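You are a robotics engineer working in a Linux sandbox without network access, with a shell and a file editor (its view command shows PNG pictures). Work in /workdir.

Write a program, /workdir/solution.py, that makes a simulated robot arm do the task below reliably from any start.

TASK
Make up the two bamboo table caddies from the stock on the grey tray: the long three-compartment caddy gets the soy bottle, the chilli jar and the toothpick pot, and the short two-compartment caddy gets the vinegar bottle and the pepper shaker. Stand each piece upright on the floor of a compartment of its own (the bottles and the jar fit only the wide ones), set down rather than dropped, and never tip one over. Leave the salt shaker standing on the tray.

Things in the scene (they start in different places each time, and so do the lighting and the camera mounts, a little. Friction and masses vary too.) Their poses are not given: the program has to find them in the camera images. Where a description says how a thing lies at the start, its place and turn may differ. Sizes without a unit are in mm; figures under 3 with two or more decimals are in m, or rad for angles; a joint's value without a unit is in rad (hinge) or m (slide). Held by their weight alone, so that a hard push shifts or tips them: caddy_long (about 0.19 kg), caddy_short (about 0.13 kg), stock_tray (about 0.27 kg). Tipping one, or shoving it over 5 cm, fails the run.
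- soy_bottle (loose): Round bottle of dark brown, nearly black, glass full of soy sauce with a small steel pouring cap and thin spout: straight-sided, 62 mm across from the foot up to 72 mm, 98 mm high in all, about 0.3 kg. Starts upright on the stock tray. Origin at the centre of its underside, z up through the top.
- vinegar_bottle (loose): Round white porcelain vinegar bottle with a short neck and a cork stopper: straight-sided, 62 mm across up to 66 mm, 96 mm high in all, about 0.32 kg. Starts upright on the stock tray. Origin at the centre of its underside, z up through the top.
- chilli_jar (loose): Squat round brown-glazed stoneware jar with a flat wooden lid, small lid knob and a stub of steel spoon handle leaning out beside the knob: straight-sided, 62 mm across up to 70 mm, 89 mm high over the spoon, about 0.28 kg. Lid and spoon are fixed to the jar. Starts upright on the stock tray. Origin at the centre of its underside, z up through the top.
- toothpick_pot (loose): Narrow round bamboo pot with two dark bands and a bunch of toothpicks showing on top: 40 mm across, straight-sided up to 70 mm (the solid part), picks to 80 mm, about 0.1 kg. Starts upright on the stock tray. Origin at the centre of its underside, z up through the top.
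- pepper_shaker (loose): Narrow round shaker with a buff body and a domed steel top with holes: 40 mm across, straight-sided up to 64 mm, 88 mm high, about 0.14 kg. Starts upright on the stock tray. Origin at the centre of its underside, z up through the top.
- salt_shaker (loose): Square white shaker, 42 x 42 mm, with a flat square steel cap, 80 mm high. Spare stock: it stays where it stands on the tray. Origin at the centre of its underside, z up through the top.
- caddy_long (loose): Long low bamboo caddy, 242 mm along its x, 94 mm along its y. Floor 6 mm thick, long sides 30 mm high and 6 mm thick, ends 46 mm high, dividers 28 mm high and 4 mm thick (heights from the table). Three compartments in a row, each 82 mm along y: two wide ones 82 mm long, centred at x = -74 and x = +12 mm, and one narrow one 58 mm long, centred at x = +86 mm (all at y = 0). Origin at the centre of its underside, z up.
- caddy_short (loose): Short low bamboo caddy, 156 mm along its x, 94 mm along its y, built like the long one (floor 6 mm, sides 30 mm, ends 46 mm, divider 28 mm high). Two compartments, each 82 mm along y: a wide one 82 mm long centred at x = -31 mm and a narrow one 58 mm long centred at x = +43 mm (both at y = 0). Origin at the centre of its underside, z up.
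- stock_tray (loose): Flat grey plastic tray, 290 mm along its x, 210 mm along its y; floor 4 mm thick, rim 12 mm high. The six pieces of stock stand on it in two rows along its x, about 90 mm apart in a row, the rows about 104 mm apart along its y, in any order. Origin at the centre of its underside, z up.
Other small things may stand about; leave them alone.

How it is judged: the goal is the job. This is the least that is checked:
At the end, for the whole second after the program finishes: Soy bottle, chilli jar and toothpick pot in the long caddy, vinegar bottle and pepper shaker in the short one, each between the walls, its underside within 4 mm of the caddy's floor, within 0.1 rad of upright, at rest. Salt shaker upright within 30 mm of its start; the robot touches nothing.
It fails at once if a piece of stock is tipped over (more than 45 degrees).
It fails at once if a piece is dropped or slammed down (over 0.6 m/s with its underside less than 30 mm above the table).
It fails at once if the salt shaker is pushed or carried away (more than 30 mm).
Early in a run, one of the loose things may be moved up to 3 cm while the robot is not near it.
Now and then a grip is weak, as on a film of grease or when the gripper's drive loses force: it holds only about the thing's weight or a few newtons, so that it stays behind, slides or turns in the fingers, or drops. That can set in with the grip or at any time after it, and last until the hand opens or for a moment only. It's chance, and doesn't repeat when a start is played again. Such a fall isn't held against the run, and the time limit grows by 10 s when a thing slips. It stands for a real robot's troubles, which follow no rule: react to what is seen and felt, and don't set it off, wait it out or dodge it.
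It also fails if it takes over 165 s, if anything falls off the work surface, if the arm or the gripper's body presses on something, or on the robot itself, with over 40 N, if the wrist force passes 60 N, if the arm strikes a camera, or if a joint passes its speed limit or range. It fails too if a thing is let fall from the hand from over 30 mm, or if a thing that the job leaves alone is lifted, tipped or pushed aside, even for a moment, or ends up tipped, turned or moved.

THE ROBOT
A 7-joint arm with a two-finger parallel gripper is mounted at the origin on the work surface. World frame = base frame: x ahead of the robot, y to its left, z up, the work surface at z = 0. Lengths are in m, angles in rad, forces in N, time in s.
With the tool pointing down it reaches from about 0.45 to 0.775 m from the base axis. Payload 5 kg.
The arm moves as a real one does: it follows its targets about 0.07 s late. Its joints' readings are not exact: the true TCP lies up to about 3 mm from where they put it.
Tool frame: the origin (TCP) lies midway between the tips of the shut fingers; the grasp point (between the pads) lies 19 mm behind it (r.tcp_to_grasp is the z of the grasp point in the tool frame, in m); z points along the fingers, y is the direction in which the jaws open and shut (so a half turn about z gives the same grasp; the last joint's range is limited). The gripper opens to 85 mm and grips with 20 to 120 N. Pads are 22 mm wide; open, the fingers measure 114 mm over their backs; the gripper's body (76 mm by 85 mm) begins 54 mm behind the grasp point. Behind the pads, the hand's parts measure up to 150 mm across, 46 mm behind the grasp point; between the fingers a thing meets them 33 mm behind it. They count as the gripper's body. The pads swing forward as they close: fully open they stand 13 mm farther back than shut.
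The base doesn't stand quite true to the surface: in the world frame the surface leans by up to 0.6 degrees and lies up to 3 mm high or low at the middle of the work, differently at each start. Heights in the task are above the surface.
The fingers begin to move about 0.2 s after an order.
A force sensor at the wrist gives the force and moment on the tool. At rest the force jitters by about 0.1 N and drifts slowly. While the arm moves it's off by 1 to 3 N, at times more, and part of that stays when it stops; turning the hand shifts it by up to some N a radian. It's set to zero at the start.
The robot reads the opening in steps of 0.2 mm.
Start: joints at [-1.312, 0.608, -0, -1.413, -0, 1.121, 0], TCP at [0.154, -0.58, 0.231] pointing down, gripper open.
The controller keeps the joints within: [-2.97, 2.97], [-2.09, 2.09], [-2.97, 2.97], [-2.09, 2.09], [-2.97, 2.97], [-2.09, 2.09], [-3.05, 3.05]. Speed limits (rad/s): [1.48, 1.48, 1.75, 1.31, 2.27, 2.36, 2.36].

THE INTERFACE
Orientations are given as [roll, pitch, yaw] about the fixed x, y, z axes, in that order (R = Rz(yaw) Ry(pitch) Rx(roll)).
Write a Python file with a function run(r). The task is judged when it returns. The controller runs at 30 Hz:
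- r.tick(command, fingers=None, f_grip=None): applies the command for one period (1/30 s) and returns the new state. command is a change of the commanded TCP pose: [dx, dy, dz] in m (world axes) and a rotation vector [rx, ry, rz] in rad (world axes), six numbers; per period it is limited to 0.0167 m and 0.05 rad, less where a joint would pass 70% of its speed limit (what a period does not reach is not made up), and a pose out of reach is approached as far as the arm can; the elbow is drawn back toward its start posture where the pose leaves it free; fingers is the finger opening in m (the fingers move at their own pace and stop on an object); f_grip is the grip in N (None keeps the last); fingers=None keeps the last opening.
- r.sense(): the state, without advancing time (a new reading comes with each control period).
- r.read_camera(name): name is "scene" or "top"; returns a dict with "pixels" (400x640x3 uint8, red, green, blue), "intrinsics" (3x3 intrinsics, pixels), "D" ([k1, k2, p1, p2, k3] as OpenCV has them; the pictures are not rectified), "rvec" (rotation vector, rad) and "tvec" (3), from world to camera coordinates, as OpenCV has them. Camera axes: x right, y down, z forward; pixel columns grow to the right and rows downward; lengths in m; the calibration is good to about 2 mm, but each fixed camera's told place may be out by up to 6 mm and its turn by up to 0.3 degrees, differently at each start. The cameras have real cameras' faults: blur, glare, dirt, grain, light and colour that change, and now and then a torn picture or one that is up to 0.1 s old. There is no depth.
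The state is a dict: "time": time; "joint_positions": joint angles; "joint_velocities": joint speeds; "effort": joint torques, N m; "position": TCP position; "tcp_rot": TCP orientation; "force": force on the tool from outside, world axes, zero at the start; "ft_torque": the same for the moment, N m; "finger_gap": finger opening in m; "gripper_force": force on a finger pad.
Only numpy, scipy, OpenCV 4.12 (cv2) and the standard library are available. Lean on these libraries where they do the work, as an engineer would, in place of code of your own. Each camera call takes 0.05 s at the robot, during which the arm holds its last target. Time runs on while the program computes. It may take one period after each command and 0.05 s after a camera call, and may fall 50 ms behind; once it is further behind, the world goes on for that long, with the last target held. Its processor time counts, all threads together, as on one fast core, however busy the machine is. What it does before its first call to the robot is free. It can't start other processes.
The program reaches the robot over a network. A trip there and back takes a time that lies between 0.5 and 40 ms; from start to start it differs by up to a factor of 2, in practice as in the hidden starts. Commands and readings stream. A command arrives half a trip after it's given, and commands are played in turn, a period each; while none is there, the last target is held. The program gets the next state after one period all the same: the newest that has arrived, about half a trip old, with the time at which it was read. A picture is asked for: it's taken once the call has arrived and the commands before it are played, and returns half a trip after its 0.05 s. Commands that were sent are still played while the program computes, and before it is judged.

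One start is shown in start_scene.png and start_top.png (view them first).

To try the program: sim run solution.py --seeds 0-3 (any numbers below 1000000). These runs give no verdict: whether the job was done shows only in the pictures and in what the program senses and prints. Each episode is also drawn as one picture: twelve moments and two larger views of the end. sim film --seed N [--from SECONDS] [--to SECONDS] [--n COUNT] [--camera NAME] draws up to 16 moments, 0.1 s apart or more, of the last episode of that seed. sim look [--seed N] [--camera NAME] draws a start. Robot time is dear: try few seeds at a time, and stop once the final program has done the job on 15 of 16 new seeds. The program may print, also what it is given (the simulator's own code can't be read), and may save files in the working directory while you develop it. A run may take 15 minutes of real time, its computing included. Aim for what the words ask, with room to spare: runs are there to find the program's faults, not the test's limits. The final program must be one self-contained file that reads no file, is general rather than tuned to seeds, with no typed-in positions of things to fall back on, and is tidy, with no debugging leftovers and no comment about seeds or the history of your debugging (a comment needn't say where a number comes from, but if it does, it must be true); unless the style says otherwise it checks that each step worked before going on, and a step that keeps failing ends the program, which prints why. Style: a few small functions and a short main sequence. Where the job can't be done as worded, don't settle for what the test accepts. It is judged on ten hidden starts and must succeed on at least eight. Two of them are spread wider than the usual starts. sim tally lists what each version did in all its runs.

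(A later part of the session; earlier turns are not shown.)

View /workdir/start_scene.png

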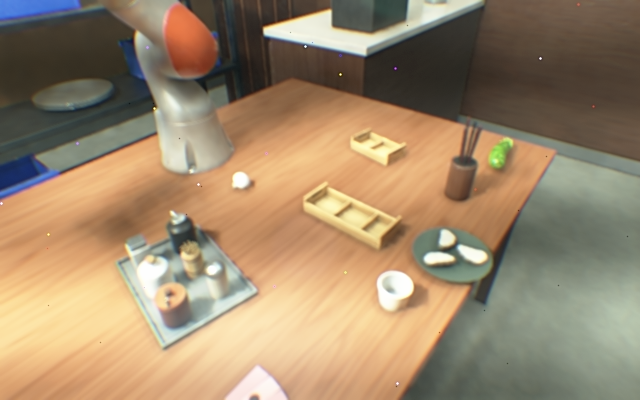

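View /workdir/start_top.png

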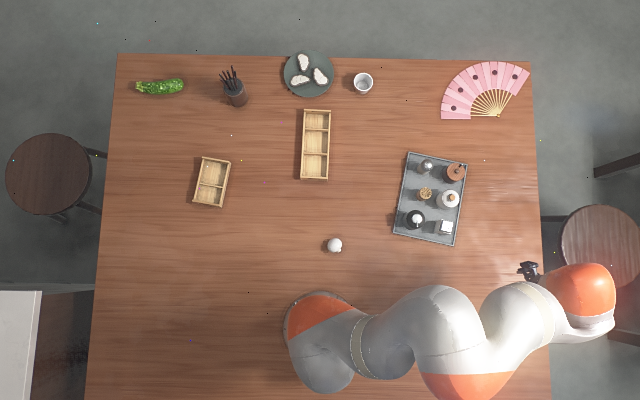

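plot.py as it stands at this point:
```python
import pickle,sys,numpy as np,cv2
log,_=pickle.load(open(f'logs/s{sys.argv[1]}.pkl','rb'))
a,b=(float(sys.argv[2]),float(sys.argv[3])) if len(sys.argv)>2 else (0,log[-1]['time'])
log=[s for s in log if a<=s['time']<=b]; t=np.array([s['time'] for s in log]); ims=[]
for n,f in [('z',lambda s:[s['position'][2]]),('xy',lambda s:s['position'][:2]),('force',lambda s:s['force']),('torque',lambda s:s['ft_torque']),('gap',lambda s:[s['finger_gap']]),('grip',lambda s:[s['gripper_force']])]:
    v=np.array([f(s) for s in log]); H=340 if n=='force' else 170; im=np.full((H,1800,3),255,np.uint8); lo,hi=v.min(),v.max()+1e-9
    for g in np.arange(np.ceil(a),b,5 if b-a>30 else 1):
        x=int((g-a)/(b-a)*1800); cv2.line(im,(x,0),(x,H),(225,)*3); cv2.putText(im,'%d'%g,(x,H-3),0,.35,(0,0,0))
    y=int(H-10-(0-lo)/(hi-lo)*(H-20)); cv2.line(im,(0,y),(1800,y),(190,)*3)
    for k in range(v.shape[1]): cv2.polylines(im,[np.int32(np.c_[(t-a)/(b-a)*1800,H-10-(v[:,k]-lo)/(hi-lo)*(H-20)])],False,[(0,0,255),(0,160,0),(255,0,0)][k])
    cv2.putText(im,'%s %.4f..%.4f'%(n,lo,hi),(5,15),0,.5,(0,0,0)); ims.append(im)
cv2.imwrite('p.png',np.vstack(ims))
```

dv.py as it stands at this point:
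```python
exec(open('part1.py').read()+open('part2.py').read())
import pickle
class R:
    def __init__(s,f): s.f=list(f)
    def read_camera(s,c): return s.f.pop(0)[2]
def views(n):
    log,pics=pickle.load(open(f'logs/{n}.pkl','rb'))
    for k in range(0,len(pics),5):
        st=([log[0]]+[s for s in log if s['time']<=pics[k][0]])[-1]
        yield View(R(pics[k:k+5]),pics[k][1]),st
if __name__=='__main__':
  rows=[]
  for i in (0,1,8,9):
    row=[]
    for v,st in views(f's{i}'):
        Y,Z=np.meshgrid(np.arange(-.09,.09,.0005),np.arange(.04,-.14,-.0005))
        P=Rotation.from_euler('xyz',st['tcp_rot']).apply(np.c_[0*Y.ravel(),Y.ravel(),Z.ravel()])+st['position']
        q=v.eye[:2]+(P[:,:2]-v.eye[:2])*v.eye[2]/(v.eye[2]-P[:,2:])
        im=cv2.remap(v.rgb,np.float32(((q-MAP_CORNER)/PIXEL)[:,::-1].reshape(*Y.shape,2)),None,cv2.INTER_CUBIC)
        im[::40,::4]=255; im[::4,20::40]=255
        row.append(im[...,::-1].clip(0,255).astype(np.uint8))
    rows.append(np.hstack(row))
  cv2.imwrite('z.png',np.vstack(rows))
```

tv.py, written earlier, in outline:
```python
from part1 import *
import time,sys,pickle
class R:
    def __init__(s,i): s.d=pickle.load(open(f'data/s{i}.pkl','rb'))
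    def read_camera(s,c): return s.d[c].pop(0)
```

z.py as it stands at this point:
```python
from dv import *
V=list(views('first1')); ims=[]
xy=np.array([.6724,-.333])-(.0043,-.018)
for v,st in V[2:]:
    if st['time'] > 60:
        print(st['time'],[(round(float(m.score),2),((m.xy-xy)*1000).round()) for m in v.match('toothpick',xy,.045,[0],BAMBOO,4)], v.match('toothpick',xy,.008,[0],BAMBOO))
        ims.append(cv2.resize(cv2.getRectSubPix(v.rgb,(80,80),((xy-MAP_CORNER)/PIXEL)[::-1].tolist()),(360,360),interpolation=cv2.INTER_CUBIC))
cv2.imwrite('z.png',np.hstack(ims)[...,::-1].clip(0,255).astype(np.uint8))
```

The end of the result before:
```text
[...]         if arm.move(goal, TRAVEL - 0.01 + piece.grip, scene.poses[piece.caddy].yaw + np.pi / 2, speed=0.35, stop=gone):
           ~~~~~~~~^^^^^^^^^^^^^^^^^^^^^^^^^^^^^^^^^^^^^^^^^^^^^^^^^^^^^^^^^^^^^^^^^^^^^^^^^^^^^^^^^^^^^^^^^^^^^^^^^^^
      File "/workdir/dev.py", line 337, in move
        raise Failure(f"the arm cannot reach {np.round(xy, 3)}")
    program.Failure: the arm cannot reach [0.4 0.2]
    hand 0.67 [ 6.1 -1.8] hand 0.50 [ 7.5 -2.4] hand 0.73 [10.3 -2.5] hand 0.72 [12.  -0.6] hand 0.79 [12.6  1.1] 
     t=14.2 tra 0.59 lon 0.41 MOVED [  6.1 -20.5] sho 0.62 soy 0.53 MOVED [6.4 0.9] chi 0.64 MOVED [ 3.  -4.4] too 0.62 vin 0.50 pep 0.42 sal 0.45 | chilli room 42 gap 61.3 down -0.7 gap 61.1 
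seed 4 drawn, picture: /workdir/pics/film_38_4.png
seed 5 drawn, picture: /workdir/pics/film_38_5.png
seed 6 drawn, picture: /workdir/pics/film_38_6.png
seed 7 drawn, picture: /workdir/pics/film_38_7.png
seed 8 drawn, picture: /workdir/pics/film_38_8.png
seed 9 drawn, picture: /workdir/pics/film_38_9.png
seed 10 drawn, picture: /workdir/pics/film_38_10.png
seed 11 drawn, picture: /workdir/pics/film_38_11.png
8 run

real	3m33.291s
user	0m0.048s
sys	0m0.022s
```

```bash
cd /workdir; python3 - <<'E'
import pickle,numpy as np
np.set_printoptions(precision=3,suppress=True,linewidth=200)
for i in (9,11):
    log,_=pickle.load(open(f'logs/s{i}.pkl','rb')); s=log[-1]; print(s['position'],np.linalg.norm(s['position'][:2]),s['joint_positions'],s['tcp_rot'])
log,_=pickle.load(open('logs/s4.pkl','rb'))
for a,b in((18.9,20.2),(43.3,44.4)):
    for s in log:
        if a<s['time']<b: print(s['time'],round(s['position'][2]*1000,1),s['force'].round(1),round(s['gripper_force'],1),s['finger_gap'])
    print()
E
python3 plot.py 4 15 52; cp p.png p4.png; python3 plot.py 6 52 63
cat > z.py <<'E'
from dv import *
import tv
np.set_printoptions(precision=3,suppress=True,linewidth=200)
for i in range(20):
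    s=Scene(tv.R(i)); print(i,np.array([np.linalg.norm(s.slot(n)) for n in PIECES if n!='salt']),[round(float(wrap(s.poses[c].yaw-bearing(s.poses[c].xy))),2) for c in('long','short')])
E
python3 z.py
```

View /workdir/p4.png

View /workdir/p.png

```text
[ 0.37  -0.107  0.179] 0.385263701461857 [ 0.123  0.302 -0.463 -2.092  0.182  0.815 -0.957] [-3.121  0.02   0.506]
[0.355 0.177 0.169] 0.3961803314123204 [ 0.271  0.307  0.219 -2.092 -0.096  0.754  0.864] [ 3.14   0.001 -0.314]
18.925 43.9 [ 1.  -0.2  0.5] 0.0 0.085008
18.9583 43.9 [ 1.  -0.4  0.1] 0.0 0.085008
18.9917 43.9 [ 1.2 -0.4  0.4] 0.0 0.084392
19.025 43.9 [ 1.  -0.   0.2] 0.0 0.080542
19.0583 43.9 [ 1.1 -0.2  0.1] 0.0 0.07623
19.0917 43.9 [ 0.9 -0.4  0.2] 0.0 0.07161000000000001
19.125 43.9 [ 1.  -0.4  0.3] 0.0 0.06699000000000001
19.1583 44.0 [0.8 0.5 1. ] 0.0 0.062216
19.1917 44.1 [-0.3 -0.1  8.7] 25.1 0.061292
19.225 44.1 [-0.2 -0.3  7.6] 25.6 0.061292
19.2583 44.1 [-0.3 -0.3  7.7] 25.6 0.061292
19.2917 44.1 [-0.2 -0.4  7.6] 25.6 0.061292
19.325 44.1 [-0.5 -0.5  7.9] 25.6 0.061292
19.3583 44.1 [2.  0.2 0.1] 27.9 0.061292
19.3917 44.1 [ 1.1 -0.2  2.7] 28.1 0.061292
19.425 44.2 [ 0.7 -0.4 -3.6] 27.7 0.061292
19.4583 44.9 [ 0.4  0.4 -4.7] 27.0 0.061292
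19.4917 46.8 [ 0.9 -0.7 -4.6] 24.7 0.061292
19.525 50.0 [ 0.6 -0.5 -2.9] 18.8 0.061292
19.5583 53.7 [ 1.  -0.7 -1.7] 16.3 0.061292
19.5917 57.8 [ 0.8 -1.1 -1. ] 13.7 0.061292
19.625 61.8 [ 1.4 -0.6  0.1] 10.8 0.061292
19.6583 65.8 [ 0.6 -1.1 -0.5] 7.6 0.061292
19.6917 69.5 [ 1.  -1.4  3.5] 8.6 0.06083
19.725 71.5 [ 1.4 -0.2  4. ] 1.0 0.05698
19.7583 72.2 [ 1.1  1.  25.3] 15.2 0.052052
19.7917 72.9 [ 2.9  2.2 42.6] 23.9 0.047894
19.825 73.2 [ 2.3  2.2 32.6] 19.2 0.047586
19.8583 73.2 [ 2.4  2.3 33.5] 19.9 0.047586
19.8917 73.1 [ 2.5  2.4 34.1] 20.1 0.047586
19.925 73.2 [ 2.6  2.6 33.9] 20.1 0.047586
19.9583 73.1 [ 2.5  2.5 34.1] 20.1 0.047586
19.9917 73.1 [ 2.7  2.3 34.2] 20.1 0.047586
20.025 73.2 [ 2.7  2.6 34.2] 20.1 0.047586
20.0583 73.2 [ 2.5  2.3 34. ] 20.2 0.047586
20.0917 73.1 [ 2.5  2.4 34.2] 20.2 0.047586
20.125 73.2 [ 2.5  2.6 34. ] 20.2 0.047586
20.1583 73.2 [ 2.5  2.5 34.5] 20.2 0.047586
20.1917 73.1 [ 2.4  2.6 35.9] 21.0 0.047586

43.3333 46.9 [ 3.2  1.6 -0.5] 0.0 0.076076
43.3667 46.9 [ 3.1  1.2 -0.3] 0.0 0.07161000000000001
43.4 46.9 [ 3.   1.5 -0.1] 0.0 0.06699000000000001
43.4333 46.9 [-4.6 -0.   3.3] 1.1 0.062216
43.4667 47.0 [1.4 0.7 9.6] 24.7 0.061292
43.5 47.0 [1.8 1.  7.9] 25.5 0.061292
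43.5333 47.0 [1.8 1.1 7.9] 25.5 0.061292
43.5667 47.0 [2.1 1.  7.8] 25.5 0.061292
43.6 47.0 [2.1 0.9 7.8] 25.5 0.061292
43.6333 47.0 [2.9 1.4 2.8] 28.2 0.061292
43.6667 46.9 [3.  1.2 2.9] 28.2 0.061292
43.7 47.1 [ 2.5  1.7 -3.7] 20.3 0.061446
43.7333 47.9 [ 3.5  1.7 -3.7] 15.7 0.0616
43.7667 49.8 [ 3.7  1.1 -4.9] 13.9 0.0616
43.8 53.0 [ 4.1  1.5 -2.8] 12.5 0.0616
43.8333 56.7 [ 3.8  1.3 -1.9] 10.7 0.0616
43.8667 60.3 [3.5 0.9 2.1] 9.1 0.0616
43.9 62.2 [3.2 1.  1. ] 8.1 0.0616
43.9333 62.8 [ 3.1  1.6 -0.1] 7.7 0.0616
43.9667 63.0 [ 4.   1.7 -0.5] 10.0 0.061446
44.0 63.0 [4.1 1.5 0.9] 12.4 0.061292
44.0333 63.0 [3.9 1.5 1.2] 13.3 0.061292
44.0667 62.9 [4.2 1.8 1.1] 13.6 0.061292
44.1 63.0 [4.5 1.8 1.1] 13.7 0.061292
44.1333 62.9 [4.2 1.5 0.9] 13.7 0.061292
44.1667 62.9 [4.4 1.6 1.3] 13.7 0.061292
44.2 62.9 [4.3 1.5 1. ] 13.7 0.061292
44.2333 62.9 [4.2 2.  1. ] 13.7 0.061292
44.2667 62.9 [4.1 1.7 1. ] 13.7 0.061292
44.3 62.9 [4.4 1.8 1.2] 13.7 0.061292
44.3333 62.9 [4.1 1.4 1. ] 13.7 0.061292
44.3667 62.9 [4.2 1.5 1.4] 13.7 0.061292

0 [0.374 0.455 0.526 0.494 0.505] [-0.32, 1.43]
1 [0.683 0.708 0.737 0.461 0.494] [1.23, -1.12]
2 [0.578 0.634 0.687 0.599 0.535] [-0.82, -2.6]
3 [0.549 0.604 0.656 0.513 0.458] [0.84, -2.42]
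4 [0.661 0.717 0.77  0.592 0.566] [-0.82, -1.93]
5 [0.394 0.479 0.552 0.668 0.612] [-0.15, 2.42]
6 [0.506 0.59  0.662 0.676 0.644] [0.22, -2.03]
7 [0.576 0.659 0.73  0.645 0.625] [-0.27, 1.86]
8 [0.45  0.534 0.607 0.494 0.519] [-0.21, -1.24]
9 [0.373 0.436 0.496 0.613 0.554] [0.69, 2.51]
10 [0.549 0.634 0.707 0.633 0.605] [-0.16, 1.96]
11 [0.389 0.451 0.509 0.576 0.511] [-0.72, -2.64]
12 [0.515 0.599 0.673 0.611 0.559] [-0.16, -2.35]
13 [0.505 0.591 0.665 0.587 0.513] [-0.07, -3.05]
14 [0.617 0.669 0.72  0.637 0.691] [0.87, 0.75]
15 [0.624 0.677 0.727 0.646 0.641] [-0.88, -1.66]
16 [0.383 0.469 0.543 0.704 0.654] [0.04, 2.32]
17 [0.538 0.616 0.684 0.553 0.627] [-0.43, 0.07]
18 [0.674 0.729 0.781 0.55  0.624] [-0.84, -0.03]
19 [0.394 0.477 0.549 0.417 0.491] [0.25, -0.07]
```

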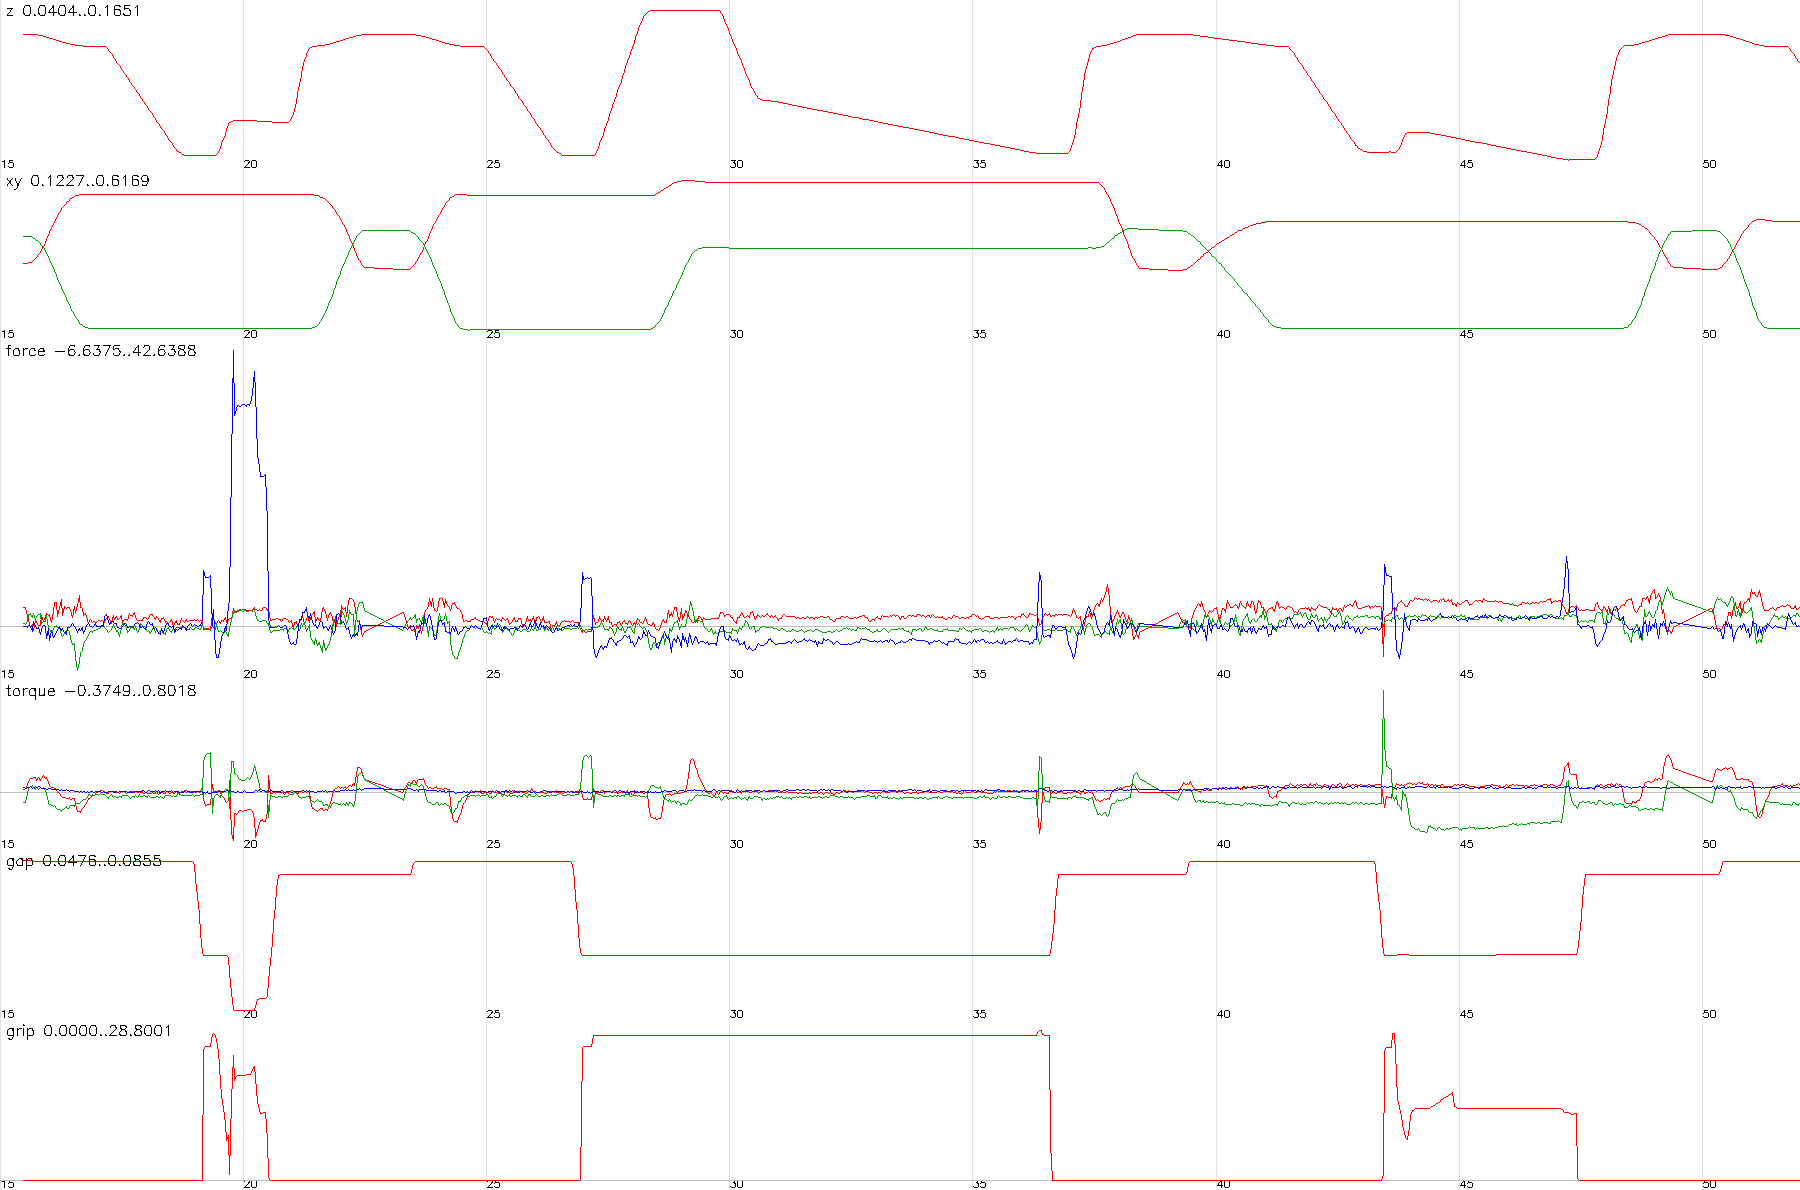

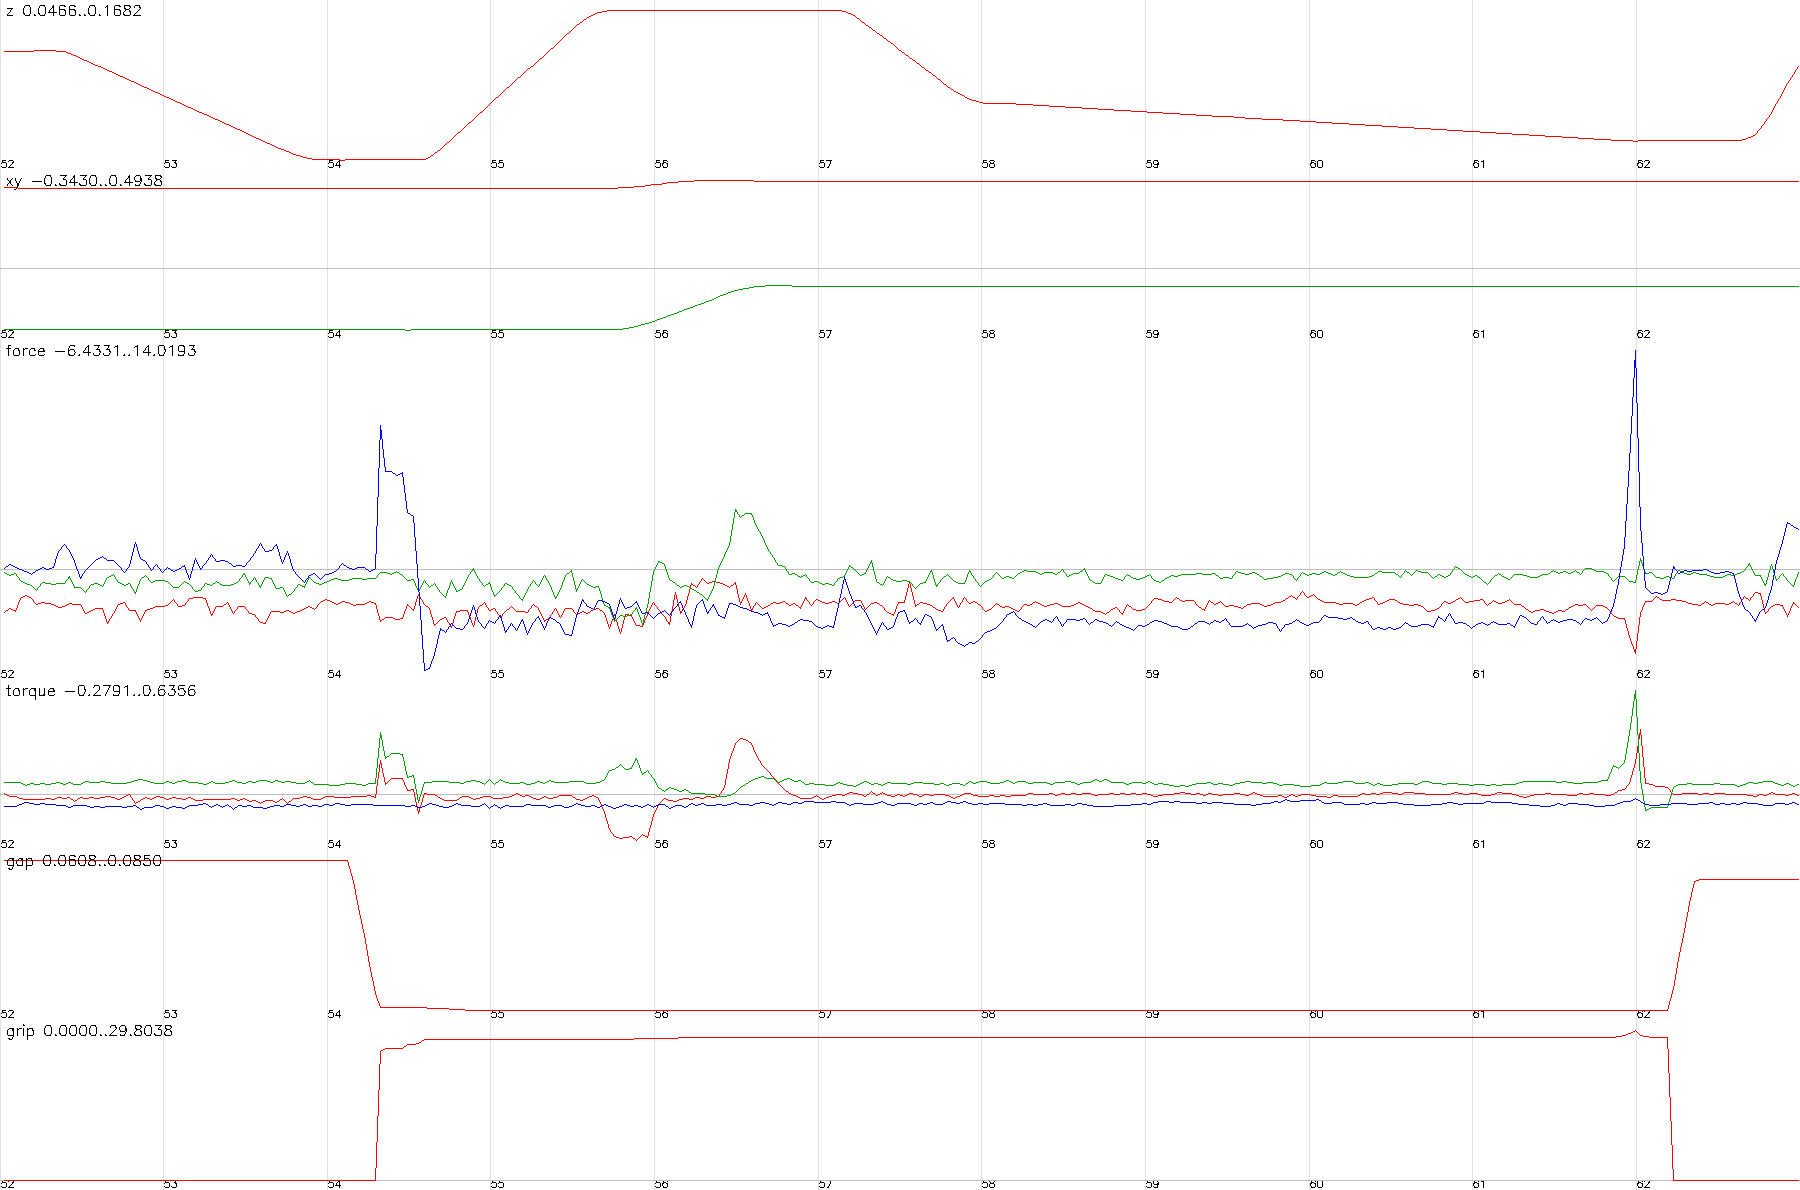

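```bash
cd /workdir; mkdir -p old; cp logs/s[4-8].pkl logs/s10.pkl old/; cat > tt.py <<'E'
from dv import *
np.set_printoptions(precision=2,suppress=True,linewidth=200)
S=[]
for i in (4,5,6,7,8,10):
    log,pics=pickle.load(open(f'old/s{i}.pkl','rb')); sc=Scene(R(pics[:10])); V=[v for v,_ in views(f'../old/s{i}')][7:]
    sc.update(V[0]); S.append((V[0],V[-1],sc.poses['toothpick'].xy,sc.slot('toothpick')))
def model(p):
    c=lambda k,t=(1,.82,.58):tuple(float(k*2*x) for x in t)
    return on_floor((lathe((20,0),(20,70)),c(p[0])),(lathe((20,p[1]),(20,70)),c(p[2])),(lathe((20,p[3]),(20,70)),c(p[4])),(lathe((20,p[5]),(20,70)),c(p[6])),(lathe((p[7]/3,78)),c(p[8])))
def ev(p):
    MODELS['toothpick']=model(p); g=tuple(p[9]*2*x for x in (1,.85,.6))
    return np.array([[a.match('toothpick',t,.006,[0],GREY)[0].score,b.match('toothpick',s,.005,[0],g)[0].score,a.match('toothpick',s,.005,[0],g)[0].score] for a,b,t,s in S]).T
f=lambda p:(lambda e:e[0].mean()+e[1].mean())(ev(p))
p=np.array([55,22,78,48,58,56,92,42,78,62.]);best=f(p);print(ev(p))
for step in (6,3,3):
    for k in range(len(p)):
        for d in (step,-step):
            while True:
                q=p.copy();q[k]+=d; s=f(q)
                if s>best+.001: best,p=s,q
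                else: break
print(p);print(ev(p))
cv2.imwrite('z.png',np.hstack([cv2.resize(cv2.getRectSubPix(b.rgb,(80,80),((s-MAP_CORNER)/PIXEL)[::-1].tolist()),(320,320),interpolation=cv2.INTER_CUBIC) for a,b,t,s in S])[...,::-1].clip(0,255).astype(np.uint8))
E
python3 tt.py
```

View /workdir/z.png

```text
[[ 0.58  0.54  0.63  0.59  0.58  0.59]
 [ 0.35  0.39  0.33  0.31  0.32  0.33]
 [ 0.14  0.28  0.17 -0.01  0.13  0.2 ]]
[49. 22. 78. 48. 58. 56. 95. 39. 81. 62.]
[[ 0.59  0.54  0.63  0.6   0.59  0.59]
 [ 0.36  0.39  0.33  0.32  0.31  0.33]
 [ 0.14  0.28  0.17 -0.01  0.14  0.19]]
```

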